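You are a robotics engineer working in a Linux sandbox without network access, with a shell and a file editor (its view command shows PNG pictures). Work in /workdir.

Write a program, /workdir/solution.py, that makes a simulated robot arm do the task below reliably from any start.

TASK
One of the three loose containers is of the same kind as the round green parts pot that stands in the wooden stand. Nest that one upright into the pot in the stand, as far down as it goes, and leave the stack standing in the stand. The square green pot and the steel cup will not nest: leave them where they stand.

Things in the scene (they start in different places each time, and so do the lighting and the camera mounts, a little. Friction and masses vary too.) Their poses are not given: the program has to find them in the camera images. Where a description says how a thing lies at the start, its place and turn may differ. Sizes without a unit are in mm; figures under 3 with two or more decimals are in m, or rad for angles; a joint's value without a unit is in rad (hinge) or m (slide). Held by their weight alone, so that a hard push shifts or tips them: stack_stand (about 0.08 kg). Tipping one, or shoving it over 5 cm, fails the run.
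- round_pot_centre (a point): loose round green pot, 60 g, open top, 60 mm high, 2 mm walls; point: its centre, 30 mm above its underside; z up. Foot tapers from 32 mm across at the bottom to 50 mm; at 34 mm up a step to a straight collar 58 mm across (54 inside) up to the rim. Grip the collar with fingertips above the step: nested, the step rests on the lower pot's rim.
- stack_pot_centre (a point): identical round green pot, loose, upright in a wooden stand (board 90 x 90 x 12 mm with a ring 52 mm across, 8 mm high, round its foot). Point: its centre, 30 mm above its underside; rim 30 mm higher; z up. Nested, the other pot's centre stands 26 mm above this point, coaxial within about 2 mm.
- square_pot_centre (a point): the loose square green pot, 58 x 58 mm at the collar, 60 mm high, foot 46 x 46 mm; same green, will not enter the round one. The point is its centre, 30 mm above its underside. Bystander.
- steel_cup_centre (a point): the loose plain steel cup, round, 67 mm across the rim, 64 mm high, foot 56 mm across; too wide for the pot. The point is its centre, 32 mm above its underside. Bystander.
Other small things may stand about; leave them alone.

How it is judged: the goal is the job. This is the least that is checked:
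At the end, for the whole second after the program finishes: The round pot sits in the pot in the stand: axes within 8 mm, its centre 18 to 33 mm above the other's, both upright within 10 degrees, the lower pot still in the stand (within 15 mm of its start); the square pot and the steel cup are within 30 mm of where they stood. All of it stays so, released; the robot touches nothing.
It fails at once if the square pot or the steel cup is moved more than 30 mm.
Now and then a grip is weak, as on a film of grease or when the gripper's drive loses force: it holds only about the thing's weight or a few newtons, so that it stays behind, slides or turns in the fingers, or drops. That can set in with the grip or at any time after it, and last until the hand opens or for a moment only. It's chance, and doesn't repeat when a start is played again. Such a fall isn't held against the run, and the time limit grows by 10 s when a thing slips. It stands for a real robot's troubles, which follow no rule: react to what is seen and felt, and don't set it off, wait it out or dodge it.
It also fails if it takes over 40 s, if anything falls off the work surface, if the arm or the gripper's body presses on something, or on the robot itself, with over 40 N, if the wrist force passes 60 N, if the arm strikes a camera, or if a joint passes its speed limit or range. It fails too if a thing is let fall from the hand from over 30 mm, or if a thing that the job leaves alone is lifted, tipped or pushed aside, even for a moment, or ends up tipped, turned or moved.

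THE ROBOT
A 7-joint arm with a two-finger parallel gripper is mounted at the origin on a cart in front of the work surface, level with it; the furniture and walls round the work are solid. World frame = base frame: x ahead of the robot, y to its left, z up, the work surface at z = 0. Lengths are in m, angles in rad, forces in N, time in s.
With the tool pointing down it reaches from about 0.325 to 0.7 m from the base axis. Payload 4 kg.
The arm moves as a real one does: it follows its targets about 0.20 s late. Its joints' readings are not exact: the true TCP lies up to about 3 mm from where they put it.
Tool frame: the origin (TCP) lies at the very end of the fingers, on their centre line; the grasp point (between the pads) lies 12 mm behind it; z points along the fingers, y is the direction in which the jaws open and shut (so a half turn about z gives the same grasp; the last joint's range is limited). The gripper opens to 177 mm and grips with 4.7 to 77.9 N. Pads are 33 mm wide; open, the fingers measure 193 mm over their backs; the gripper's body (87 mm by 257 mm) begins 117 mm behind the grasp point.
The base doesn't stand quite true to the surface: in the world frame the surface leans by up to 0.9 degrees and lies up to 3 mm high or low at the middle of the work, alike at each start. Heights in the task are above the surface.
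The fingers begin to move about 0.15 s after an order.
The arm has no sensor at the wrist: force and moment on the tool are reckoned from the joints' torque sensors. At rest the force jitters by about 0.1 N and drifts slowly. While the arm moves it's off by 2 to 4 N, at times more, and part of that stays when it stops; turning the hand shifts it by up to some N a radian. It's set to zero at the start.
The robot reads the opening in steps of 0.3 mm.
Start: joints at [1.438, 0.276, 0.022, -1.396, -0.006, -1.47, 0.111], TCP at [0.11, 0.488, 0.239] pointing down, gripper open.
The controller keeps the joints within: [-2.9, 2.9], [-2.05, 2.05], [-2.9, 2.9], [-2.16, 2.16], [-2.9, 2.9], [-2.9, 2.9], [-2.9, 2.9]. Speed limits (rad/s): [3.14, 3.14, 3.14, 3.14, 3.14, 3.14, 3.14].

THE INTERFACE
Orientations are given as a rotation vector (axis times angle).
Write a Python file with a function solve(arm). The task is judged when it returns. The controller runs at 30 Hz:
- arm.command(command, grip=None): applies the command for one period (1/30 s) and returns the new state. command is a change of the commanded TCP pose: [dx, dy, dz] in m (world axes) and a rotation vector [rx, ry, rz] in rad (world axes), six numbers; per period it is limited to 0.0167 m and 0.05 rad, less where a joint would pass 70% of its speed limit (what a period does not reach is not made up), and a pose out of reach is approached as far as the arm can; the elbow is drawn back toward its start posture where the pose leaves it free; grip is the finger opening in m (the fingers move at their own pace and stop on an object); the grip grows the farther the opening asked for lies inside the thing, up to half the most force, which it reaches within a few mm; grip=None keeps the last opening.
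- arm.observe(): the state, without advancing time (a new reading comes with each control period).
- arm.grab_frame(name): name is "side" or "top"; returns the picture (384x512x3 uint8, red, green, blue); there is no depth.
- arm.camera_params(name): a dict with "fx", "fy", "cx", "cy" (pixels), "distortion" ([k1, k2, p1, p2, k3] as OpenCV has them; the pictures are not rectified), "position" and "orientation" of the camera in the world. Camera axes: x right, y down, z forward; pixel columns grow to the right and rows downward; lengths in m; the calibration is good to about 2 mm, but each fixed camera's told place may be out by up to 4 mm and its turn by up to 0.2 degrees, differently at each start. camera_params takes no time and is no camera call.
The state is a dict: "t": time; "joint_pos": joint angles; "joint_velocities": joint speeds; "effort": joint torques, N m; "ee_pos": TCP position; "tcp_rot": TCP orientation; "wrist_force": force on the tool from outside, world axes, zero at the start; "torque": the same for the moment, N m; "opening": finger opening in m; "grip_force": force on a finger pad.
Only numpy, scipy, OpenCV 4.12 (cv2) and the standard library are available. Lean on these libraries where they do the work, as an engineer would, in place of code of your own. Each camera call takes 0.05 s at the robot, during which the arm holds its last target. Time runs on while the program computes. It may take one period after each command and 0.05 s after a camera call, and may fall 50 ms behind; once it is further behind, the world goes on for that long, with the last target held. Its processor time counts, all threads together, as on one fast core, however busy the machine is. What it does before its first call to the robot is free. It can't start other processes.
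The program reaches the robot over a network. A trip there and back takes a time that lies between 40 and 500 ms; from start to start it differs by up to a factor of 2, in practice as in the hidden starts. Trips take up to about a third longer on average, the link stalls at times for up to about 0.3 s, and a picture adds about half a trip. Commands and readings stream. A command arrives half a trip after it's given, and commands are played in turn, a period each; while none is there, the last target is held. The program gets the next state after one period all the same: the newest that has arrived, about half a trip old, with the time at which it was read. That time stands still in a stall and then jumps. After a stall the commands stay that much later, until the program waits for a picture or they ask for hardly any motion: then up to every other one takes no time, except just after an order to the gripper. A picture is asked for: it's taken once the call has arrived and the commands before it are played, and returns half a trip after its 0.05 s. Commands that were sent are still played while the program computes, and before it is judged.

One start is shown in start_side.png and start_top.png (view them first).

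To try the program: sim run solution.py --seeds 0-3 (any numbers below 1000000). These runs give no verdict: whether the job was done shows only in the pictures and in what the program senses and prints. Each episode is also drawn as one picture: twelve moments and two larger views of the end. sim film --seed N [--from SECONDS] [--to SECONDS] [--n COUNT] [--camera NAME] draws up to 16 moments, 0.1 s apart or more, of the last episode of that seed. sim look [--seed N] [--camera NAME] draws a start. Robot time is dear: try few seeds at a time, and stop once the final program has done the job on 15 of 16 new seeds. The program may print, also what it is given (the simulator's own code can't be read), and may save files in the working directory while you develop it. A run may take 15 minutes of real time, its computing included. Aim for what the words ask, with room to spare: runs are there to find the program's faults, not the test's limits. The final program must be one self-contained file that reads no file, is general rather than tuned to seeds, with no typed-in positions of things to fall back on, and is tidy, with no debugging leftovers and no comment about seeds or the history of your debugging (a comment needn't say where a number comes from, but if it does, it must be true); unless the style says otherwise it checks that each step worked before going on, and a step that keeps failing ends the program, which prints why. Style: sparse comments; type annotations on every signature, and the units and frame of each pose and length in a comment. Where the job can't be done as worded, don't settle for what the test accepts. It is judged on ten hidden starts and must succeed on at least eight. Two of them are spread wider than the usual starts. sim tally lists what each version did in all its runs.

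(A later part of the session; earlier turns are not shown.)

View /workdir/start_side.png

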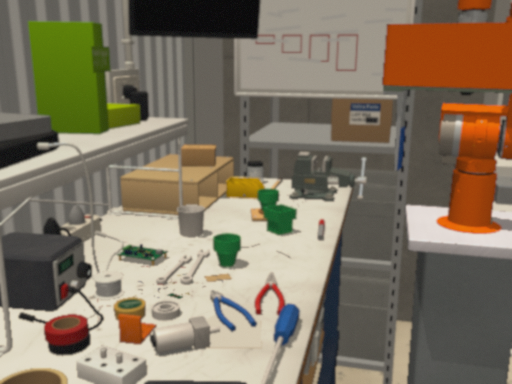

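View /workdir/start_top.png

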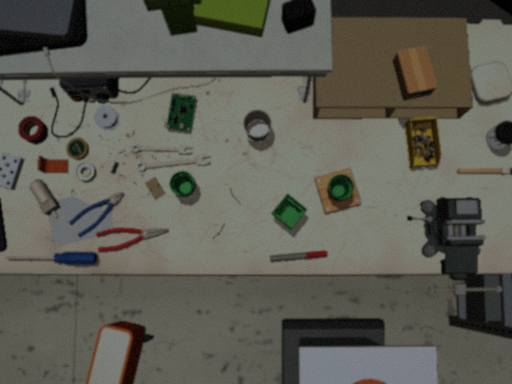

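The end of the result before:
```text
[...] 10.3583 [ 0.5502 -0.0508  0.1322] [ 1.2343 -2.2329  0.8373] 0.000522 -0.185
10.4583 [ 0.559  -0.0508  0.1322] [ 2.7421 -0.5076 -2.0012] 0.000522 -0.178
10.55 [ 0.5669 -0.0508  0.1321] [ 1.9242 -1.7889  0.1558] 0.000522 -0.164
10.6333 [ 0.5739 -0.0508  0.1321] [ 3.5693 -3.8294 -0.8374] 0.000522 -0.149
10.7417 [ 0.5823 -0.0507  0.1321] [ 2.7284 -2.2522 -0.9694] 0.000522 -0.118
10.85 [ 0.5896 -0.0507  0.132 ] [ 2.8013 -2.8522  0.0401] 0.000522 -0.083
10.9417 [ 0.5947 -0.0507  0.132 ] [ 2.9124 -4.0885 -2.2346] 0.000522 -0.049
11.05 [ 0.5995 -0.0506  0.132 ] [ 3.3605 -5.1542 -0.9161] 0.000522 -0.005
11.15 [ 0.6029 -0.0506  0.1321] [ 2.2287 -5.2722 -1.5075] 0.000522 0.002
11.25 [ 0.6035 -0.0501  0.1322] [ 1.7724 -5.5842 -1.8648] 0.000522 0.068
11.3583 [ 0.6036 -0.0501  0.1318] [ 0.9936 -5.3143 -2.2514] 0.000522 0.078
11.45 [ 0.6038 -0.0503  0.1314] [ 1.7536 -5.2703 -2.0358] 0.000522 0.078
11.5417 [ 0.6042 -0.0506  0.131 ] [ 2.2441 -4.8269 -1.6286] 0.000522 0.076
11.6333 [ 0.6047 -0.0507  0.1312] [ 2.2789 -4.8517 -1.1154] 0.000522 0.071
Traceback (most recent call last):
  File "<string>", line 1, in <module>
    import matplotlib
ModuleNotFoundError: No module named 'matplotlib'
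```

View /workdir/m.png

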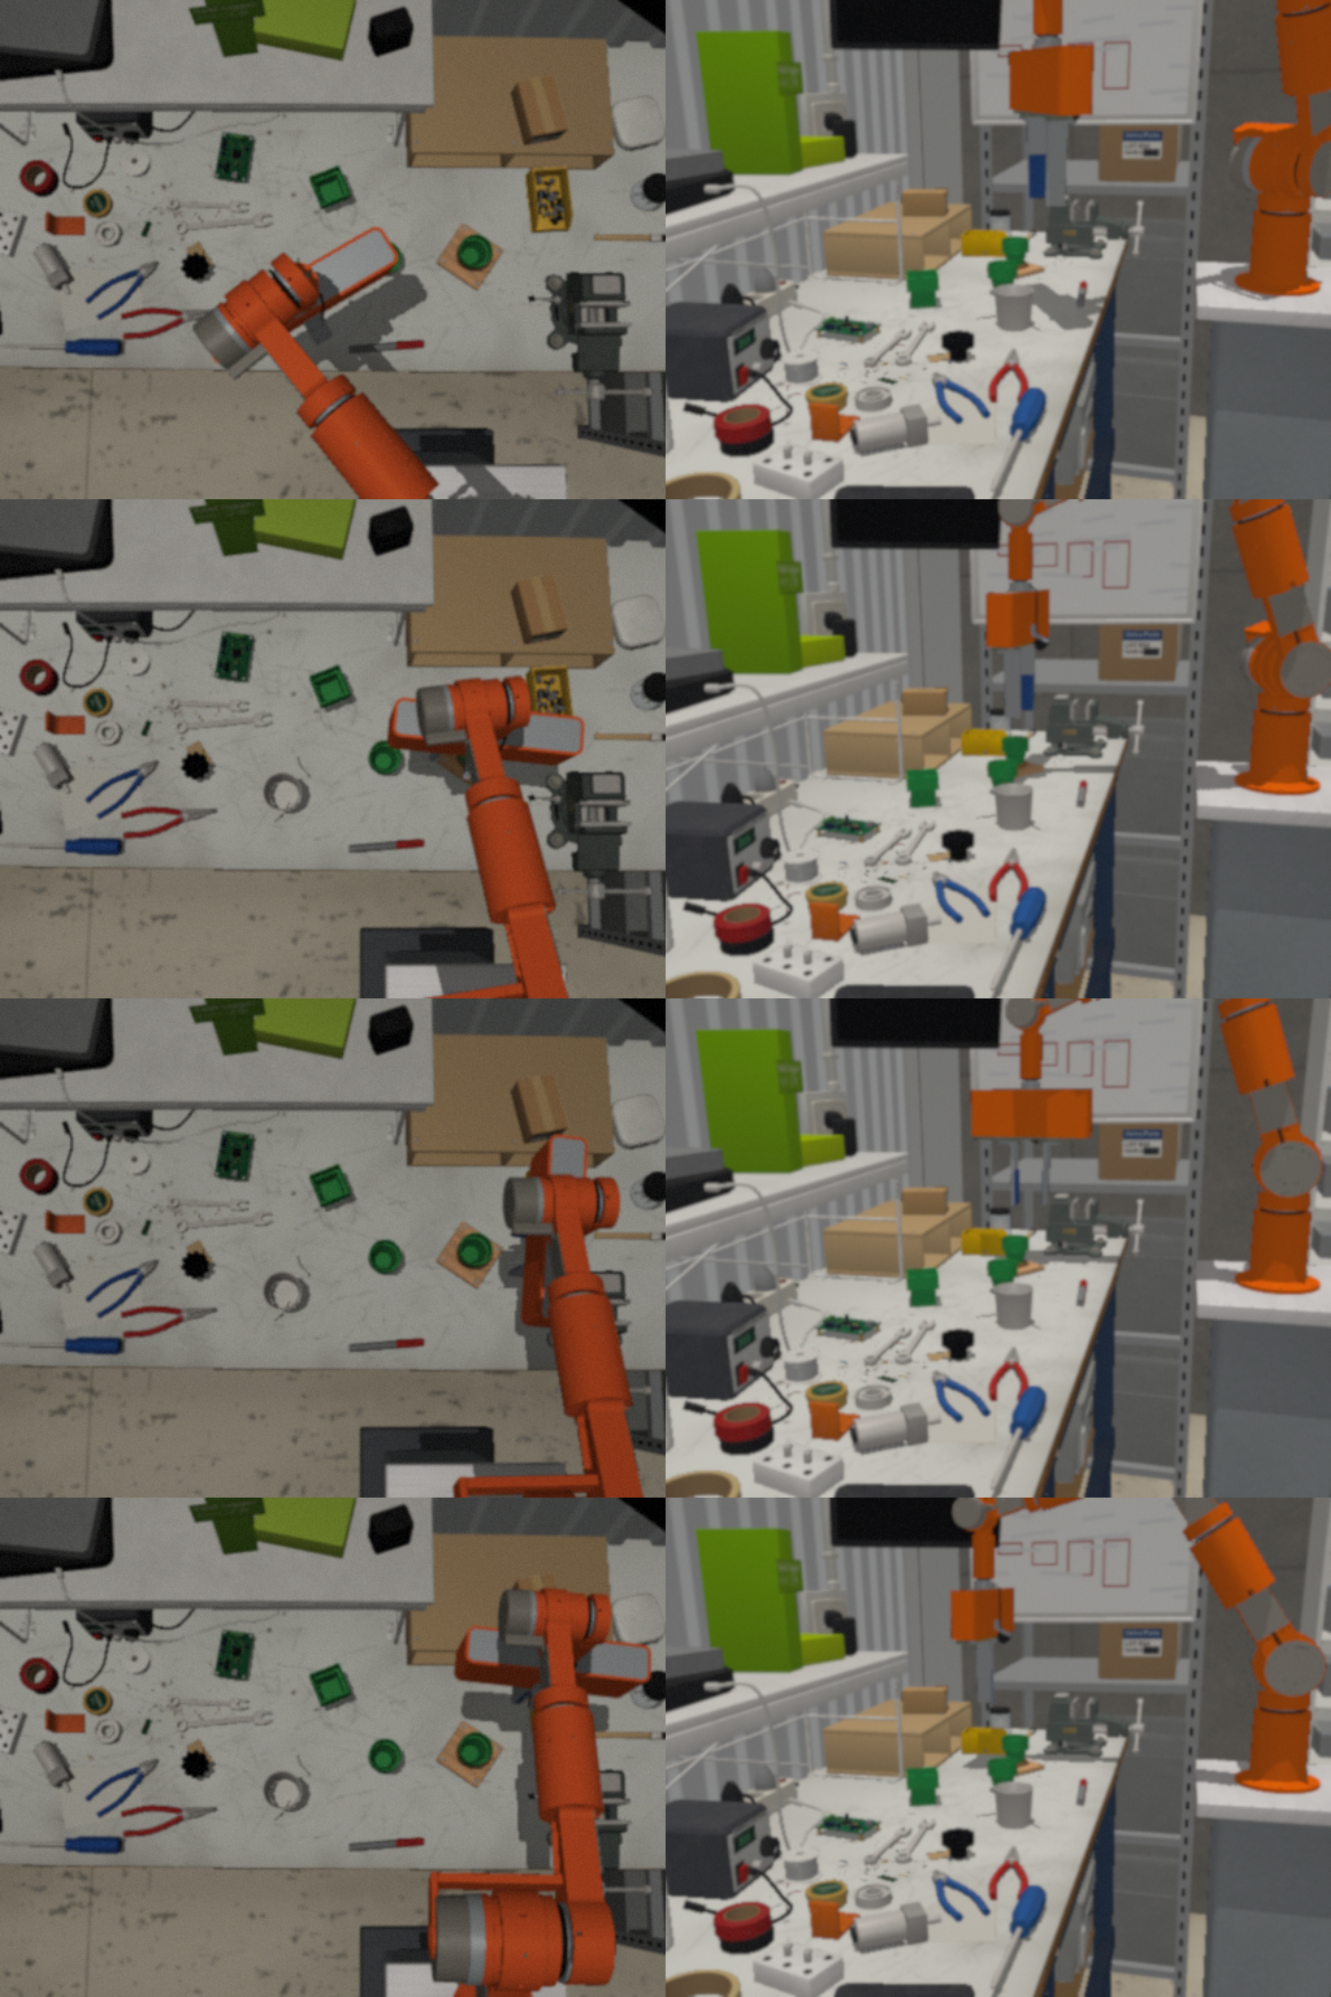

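```bash
cd /workdir; cat > an.py <<'E'
import pickle,cv2,numpy as np
from scipy.spatial.transform import Rotation as R
from scipy.optimize import least_squares
np.set_printoptions(precision=4,suppress=True,linewidth=200)
D=pickle.load(open('data/probe.pkl','rb'))
def ray(n,uv):
    c=D['cam'][n];K=np.array([[c['fx'],0,c['cx']],[0,c['fy'],c['cy']],[0,0,1]])
    x=cv2.undistortPoints(np.array([[uv]],float),K,c['distortion'])[0,0]
    return c['position'],R.from_rotvec(c['orientation']).apply([*x,1])
def tri(a,b):
    p,d=ray('top',a);q,e=ray('side',b);t=np.linalg.lstsq(np.c_[d,-e],q-p,rcond=None)[0];return p+d*t[0],q+e*t[1]
print('shelf corner',tri((333,79),(187,119)))
print('box top front left',tri((316,116),(190,183)))
print('small box',tri((405,66),(198,147)))
print('vice',tri((465,235),(315,153)))
print('knob',tri((151,204),(224,258)))
for uv in[(200,240),(300,110),(380,230),(380,140),(180,120),(256,285)]:
    p,d=ray('top',uv);print(uv,p+d*(0.03-p[2])/d[2])
Q=np.array([s['joint_pos'] for s in D['log']]);P=np.array([s['ee_pos'] for s in D['log']])
def fk(q,L):
    r=R.identity();p=np.array([0,0,L[0]])
    for i,(ax,sg) in enumerate(zip('zyzyzyz',[1,1,1,-1,1,-1,1])):
        r=r*R.from_euler(ax,sg*q[:,i])
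        if i in(1,3,5):p=p+r.apply([0,0,L[(i+1)//2]])
    return p
s=least_squares(lambda L:(fk(Q,L)-P).ravel(),[.34,.4,.4,.4]);print(s.x,np.abs(s.fun).max())
t=D['f']['top'][0][110:260,190:400];sd=D['f']['side'][0][150:270,160:335]
cv2.imwrite('m.png',np.vstack([cv2.resize(t,None,fx=5,fy=5,interpolation=cv2.INTER_CUBIC),cv2.resize(sd,None,fx=6,fy=6,interpolation=cv2.INTER_CUBIC)])[...,::-1])
print(D['f']['top'][0][199,278:314].T)
E
python an.py
```

View /workdir/m.png

```bash
cd /workdir; mkdir -p data/look; time for s in $(seq 0 39); do for c in top side; do f=$(sim look --seed $s --camera $c | cut -d' ' -f2); mv $f data/look/${c}_$s.png; done; done; ls data/look | wc -l
```

```text
shelf corner (array([0.7257, 0.1021, 0.2516]), array([0.7188, 0.0996, 0.2493]))
box top front left (array([0.7002, 0.1182, 0.0809]), array([0.7093, 0.1212, 0.0833]))
small box (array([ 0.794 , -0.0727,  0.1579]), array([ 0.7587, -0.0838,  0.1467]))
vice (array([ 0.4235, -0.1989,  0.1199]), array([ 0.4243, -0.1988,  0.12  ]))
knob (array([0.502 , 0.499 , 0.0256]), array([0.4989, 0.4982, 0.025 ]))
(200, 240) [0.4186 0.3828 0.03  ]
(300, 110) [0.7305 0.1505 0.03  ]
(380, 230) [ 0.4435 -0.0324  0.03  ]
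(380, 140) [ 0.6581 -0.0395  0.03  ]
(180, 120) [0.7038 0.4366 0.03  ]
(256, 285) [0.3172 0.2539 0.03  ]
[3.275  0.2672 0.4236 3.2451] 0.06759804002890783
[[132 135 137 131 117  83  50  13  13  13  21  33  30  33  30  32  34  37  38  38  36  30  25  15  16  19  21  27  27  34  39  63  76 100 128 136]
 [133 135 135 132 121  98  84  49  39  41  58  80  87  90  92  88  92  95  96  97  93  87  75  58  51  57  59  72  78  77  72  74  75 100 128 136]
 [127 129 128 127 110  82  56  21  18  18  28  43  42  44  41  42  47  47  51  49  48  42  34  21  23  24  28  34  37  44  45  61  72  94 120 130]]
```

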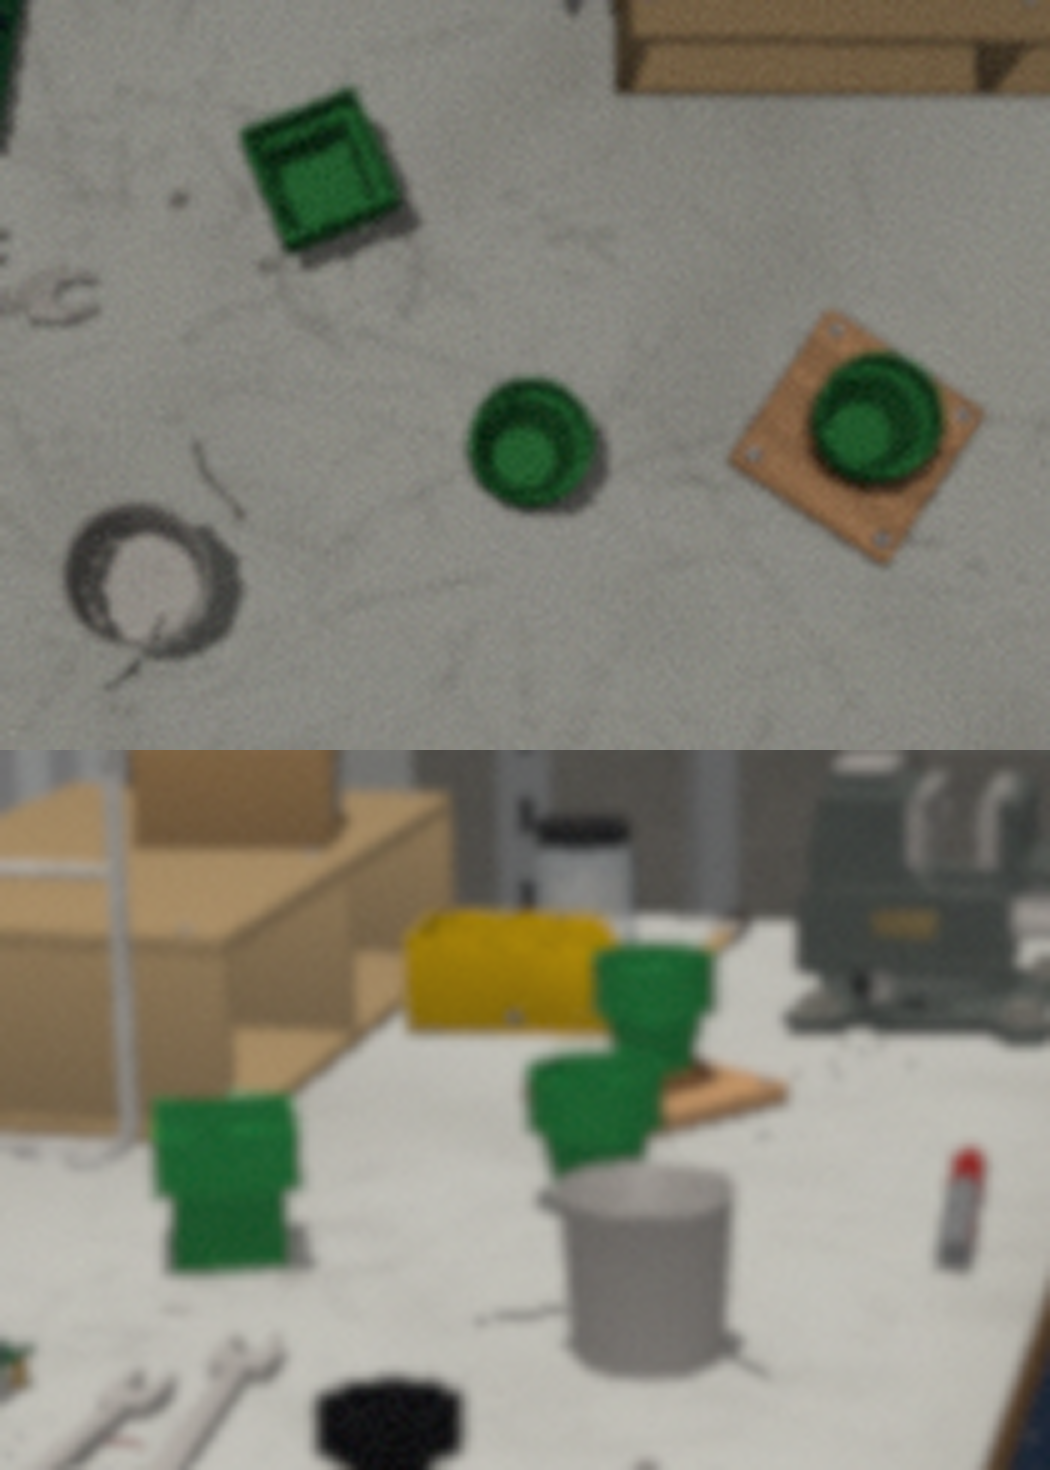

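```text
80

real	2m0.446s
user	0m2.775s
sys	0m0.719s
```

```bash
cd /workdir; cat > reg.py <<'E'
import pickle,cv2,numpy as np,itertools
from scipy.spatial.transform import Rotation as R
from scipy.optimize import least_squares
np.set_printoptions(precision=4,suppress=True,linewidth=200)
D=pickle.load(open('data/probe.pkl','rb'))
Q=np.array([s['joint_pos'] for s in D['log']])[::5];P=np.array([s['ee_pos'] for s in D['log']])[::5];T=R.from_rotvec([s['tcp_rot'] for s in D['log']][::5])
def fk(q,L,S):
    r=R.identity();p=np.array([0,0,L[0]])
    for i,(ax,sg) in enumerate(zip('zyzyzyz',S)):
        r=r*R.from_euler(ax,sg*q[:,i])
        if i in(1,3,5):p=p+r.apply([0,0,L[(i+1)//2]])
    return p,r
for S in itertools.product([1],[1],[1,-1],[1,-1],[1,-1],[1,-1],[1,-1]):
    s=least_squares(lambda L:(fk(Q,L,S)[0]-P).ravel(),[.34,.4,.4,.4])
    d=(fk(Q,s.x,S)[1].inv()*T).as_rotvec()
    if np.abs(s.fun).max()<.01: print(S,s.x,np.abs(s.fun).max(),d.mean(0),d.std(0))
c=D['cam']['top'];K=np.array([[c['fx'],0,c['cx']],[0,c['fy'],c['cy']],[0,0,1]])
def world(uv,z=0.005):
    x=cv2.undistortPoints(uv.reshape(-1,1,2).astype(float),K,c['distortion'])[:,0]
    d=R.from_rotvec(c['orientation']).apply(np.c_[x,np.ones(len(x))]);return c['position']+d*((z-c['position'][2])/d[:,2:])
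ref=cv2.cvtColor(D['f']['top'][0],cv2.COLOR_RGB2GRAY)
pts=np.array([(30,137),(76,157),(180,121),(50,174),(95,220),(130,245),(72,266),(312,265),(422,153),(42,205),(470,183)])
W=world(pts);cams={}
for s in range(40):
    g=cv2.imread(f'data/look/top_{s}.png',0);uv=[]
    for x,y in pts:
        m=cv2.matchTemplate(g,ref[y-18:y+19,x-22:x+23],cv2.TM_CCOEFF_NORMED)
        mk=np.zeros(m.shape,np.uint8);mk[max(y-18-25,0):y-18+25,max(x-22-25,0):x-22+25]=1
        l=cv2.minMaxLoc(m,mk)[3];uv.append((l[0]+22,l[1]+18))
    uv=np.array(uv,float)
    def res(p):
        r=R.from_rotvec(p[:3])*R.from_rotvec(c['orientation']);X=r.inv().apply(W-c['position']-p[3:])
        return np.r_[(cv2.projectPoints(X,np.zeros(3),np.zeros(3),K,c['distortion'])[0][:,0]-uv).ravel(),p[3:]/.02]
    f=least_squares(res,np.zeros(6),loss='soft_l1')
    cams[s]=dict(c,position=c['position']+f.x[3:],orientation=(R.from_rotvec(f.x[:3])*R.from_rotvec(c['orientation'])).as_rotvec())
    print(s,f.x,np.median(np.abs(f.fun)).round(2))
pickle.dump(cams,open('data/cams.pkl','wb'))
im=[cv2.imread(f'data/look/top_{i}.png')[60:300,130:450] for i in range(12,40)]
cv2.imwrite('m.png',np.vstack([np.hstack(im[i*4:i*4+4]) for i in range(7)]))
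E
python reg.py
```

View /workdir/m.png

```text
0 [-0.  0. -0.  0.  0. -0.] 0.0
1 [-0.0044  0.0191 -0.025   0.0003 -0.0139 -0.0002] 0.31
2 [ 0.0026  0.011  -0.035  -0.0052 -0.0075  0.0252] 0.21
3 [ 0.0068  0.0104 -0.021  -0.0049 -0.0121  0.0193] 0.24
4 [-0.0064 -0.0124 -0.0347 -0.0034 -0.0059 -0.0001] 0.24
5 [ 0.006   0.002  -0.0221 -0.0053 -0.0196  0.03  ] 0.26
6 [-0.0014  0.0093  0.0131 -0.0107 -0.0207  0.0221] 0.28
7 [-0.0231  0.0113 -0.0256 -0.0044 -0.0002 -0.0049] 0.22
8 [-0.0071 -0.002  -0.0327 -0.007  -0.0042  0.0182] 0.22
9 [ 0.0079  0.0019  0.0057 -0.0116 -0.0107  0.0262] 0.37
10 [-0.0085  0.0058 -0.0333 -0.0089 -0.0175  0.0321] 0.26
11 [-0.0028 -0.0145  0.0028 -0.0061 -0.0049 -0.005 ] 0.24
12 [-0.009  -0.0013  0.021  -0.0143 -0.0152  0.0286] 0.32
13 [ 0.0117  0.0195 -0.0258 -0.0001 -0.0156  0.0013] 0.17
14 [ 0.0081 -0.0142 -0.0332 -0.012  -0.017  -0.0022] 0.32
15 [ 0.0069 -0.0005 -0.0145 -0.0085 -0.0136 -0.0023] 0.29
16 [ 0.0065  0.0074 -0.008  -0.0088 -0.0143  0.0267] 0.26
17 [-0.0039  0.0174 -0.0252  0.0044  0.0001 -0.0074] 0.14
18 [ 0.0189  0.0022 -0.0136 -0.0111 -0.0268  0.0291] 0.24
19 [ 0.0037 -0.0063 -0.0264 -0.0174 -0.0172  0.026 ] 0.26
20 [-0.0117  0.004  -0.0277 -0.0087 -0.0083  0.0163] 0.42
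21 [-0.0141 -0.006   0.0154 -0.0048 -0.0111  0.028 ] 0.21
22 [ 0.0022 -0.0025  0.0076  0.0005 -0.0151  0.028 ] 0.24
23 [-0.0075  0.0115  0.0231 -0.0023 -0.0267  0.0134] 0.35
24 [ 0.0045  0.0175 -0.0044  0.0037 -0.0066  0.006 ] 0.18
25 [-0.0287  0.008   0.0105 -0.0083  0.0089  0.0265] 0.44
26 [ 0.0098  0.0016 -0.0101 -0.0049 -0.0311  0.0204] 0.28
27 [-0.0143  0.0155  0.0133 -0.0051 -0.0142  0.0334] 0.33
28 [-0.0092 -0.0047 -0.0322 -0.0147 -0.0149  0.0049] 0.48
29 [ 0.0014 -0.0063 -0.0056 -0.0019 -0.0112  0.0157] 0.2
30 [-0.0025  0.0028  0.0089 -0.0197 -0.0075  0.0236] 0.3
31 [-0.0168  0.0025 -0.0023 -0.0117 -0.0004  0.0249] 0.25
32 [-0.0078 -0.0022 -0.0098 -0.0095 -0.0129  0.0149] 0.28
33 [ 0.0156 -0.0117 -0.0128 -0.0032 -0.0185  0.0181] 0.29
34 [ 0.001   0.0162 -0.0363 -0.0013 -0.0095  0.0079] 0.24
35 [-0.0113  0.0044 -0.0028 -0.0015 -0.002   0.0105] 0.23
36 [ 0.0106 -0.0053 -0.011  -0.0044 -0.0121  0.0151] 0.16
37 [-0.0065  0.0021  0.0101  0.002  -0.0024  0.0184] 0.27
38 [ 0.0082 -0.008  -0.0057 -0.0054 -0.014  -0.0006] 0.2
39 [ 0.0189  0.0145 -0.022  -0.0044 -0.0228  0.0195] 0.32
```

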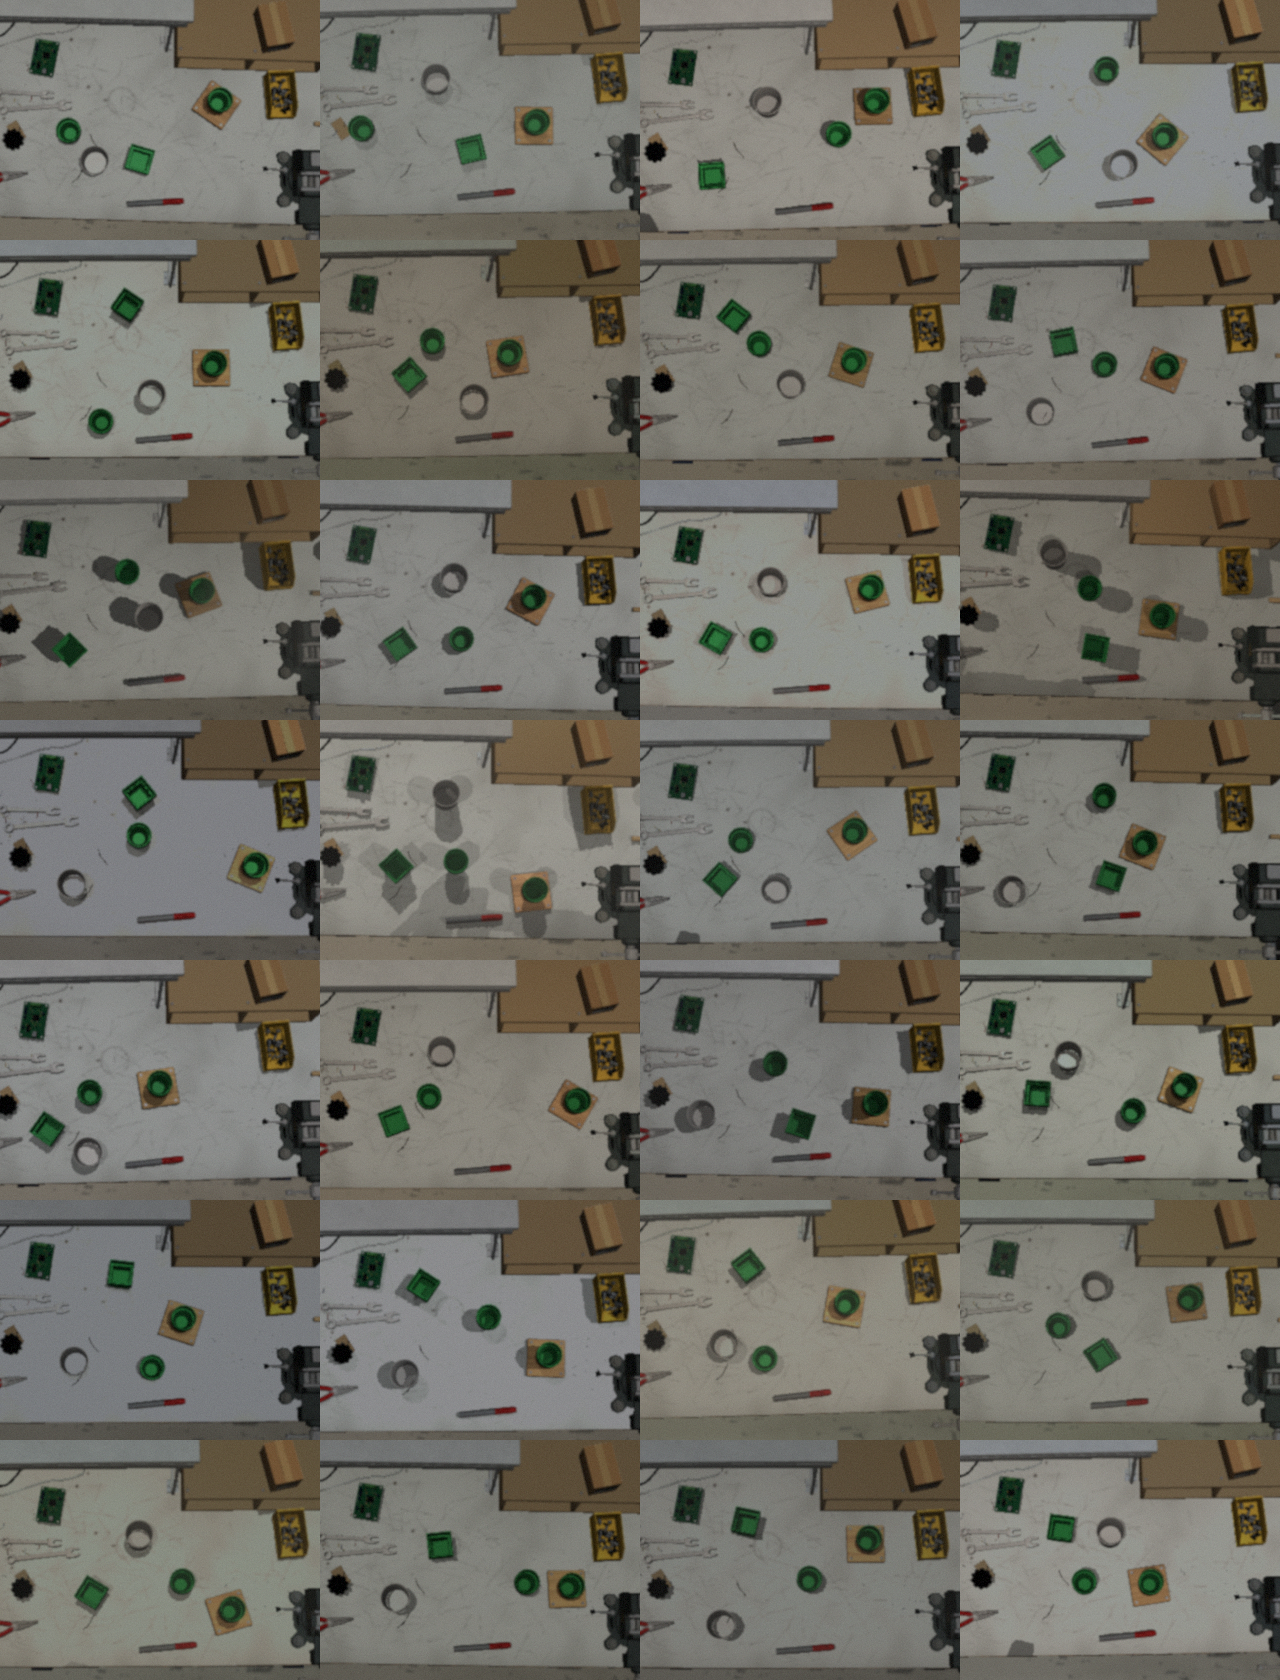

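```bash
cd /workdir; cat > fk.py <<'E'
import pickle,numpy as np,itertools
from scipy.spatial.transform import Rotation as R
from scipy.optimize import least_squares
np.set_printoptions(precision=4,suppress=True,linewidth=200)
D=pickle.load(open('data/probe.pkl','rb'))
Q=np.array([s['joint_pos'] for s in D['log']])[::3];P=np.array([s['ee_pos'] for s in D['log']])[::3];T=R.from_rotvec([s['tcp_rot'] for s in D['log']][::3])
def fk(q,L,S):
    r=R.identity();p=np.zeros(3);L=L.reshape(-1,3)
    for i,(ax,sg) in enumerate(zip('zyzyzyz',S)):
        r=r*R.from_euler(ax,sg*q[:,i]);p=p+r.apply(L[i])
    return p,r
for S in itertools.product([1],[1,-1],[1,-1],[1,-1],[1,-1],[1,-1],[1,-1]):
    d=(fk(Q,np.zeros(21),S)[1].inv()*T);sd=(d*d[0].inv()).magnitude().max()
    if sd<.02:
        x0=np.zeros(21);x0[[2,8,14,20]]=[.34,.4,.4,.4]
        s=least_squares(lambda L:np.r_[(fk(Q,L,S)[0]-P).ravel(),1e-5*(L-x0)],x0);print(S,sd,d[0].as_rotvec(),s.x.reshape(-1,3),np.abs(s.fun).max())
E
python fk.py
```

```text
(1, 1, 1, -1, 1, -1, 1) 1.1687052444777211e-15 [-0.      0.      3.1416] [[-0.      0.0328  0.2339]
 [ 0.      0.0328  0.0243]
 [-0.     -0.0329  0.4243]
 [-0.     -0.0329 -0.0124]
 [ 0.     -0.0263  0.3877]
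 [-0.     -0.0263 -0.0056]
 [ 0.     -0.      0.3944]] 1.0609997584837361e-06
```

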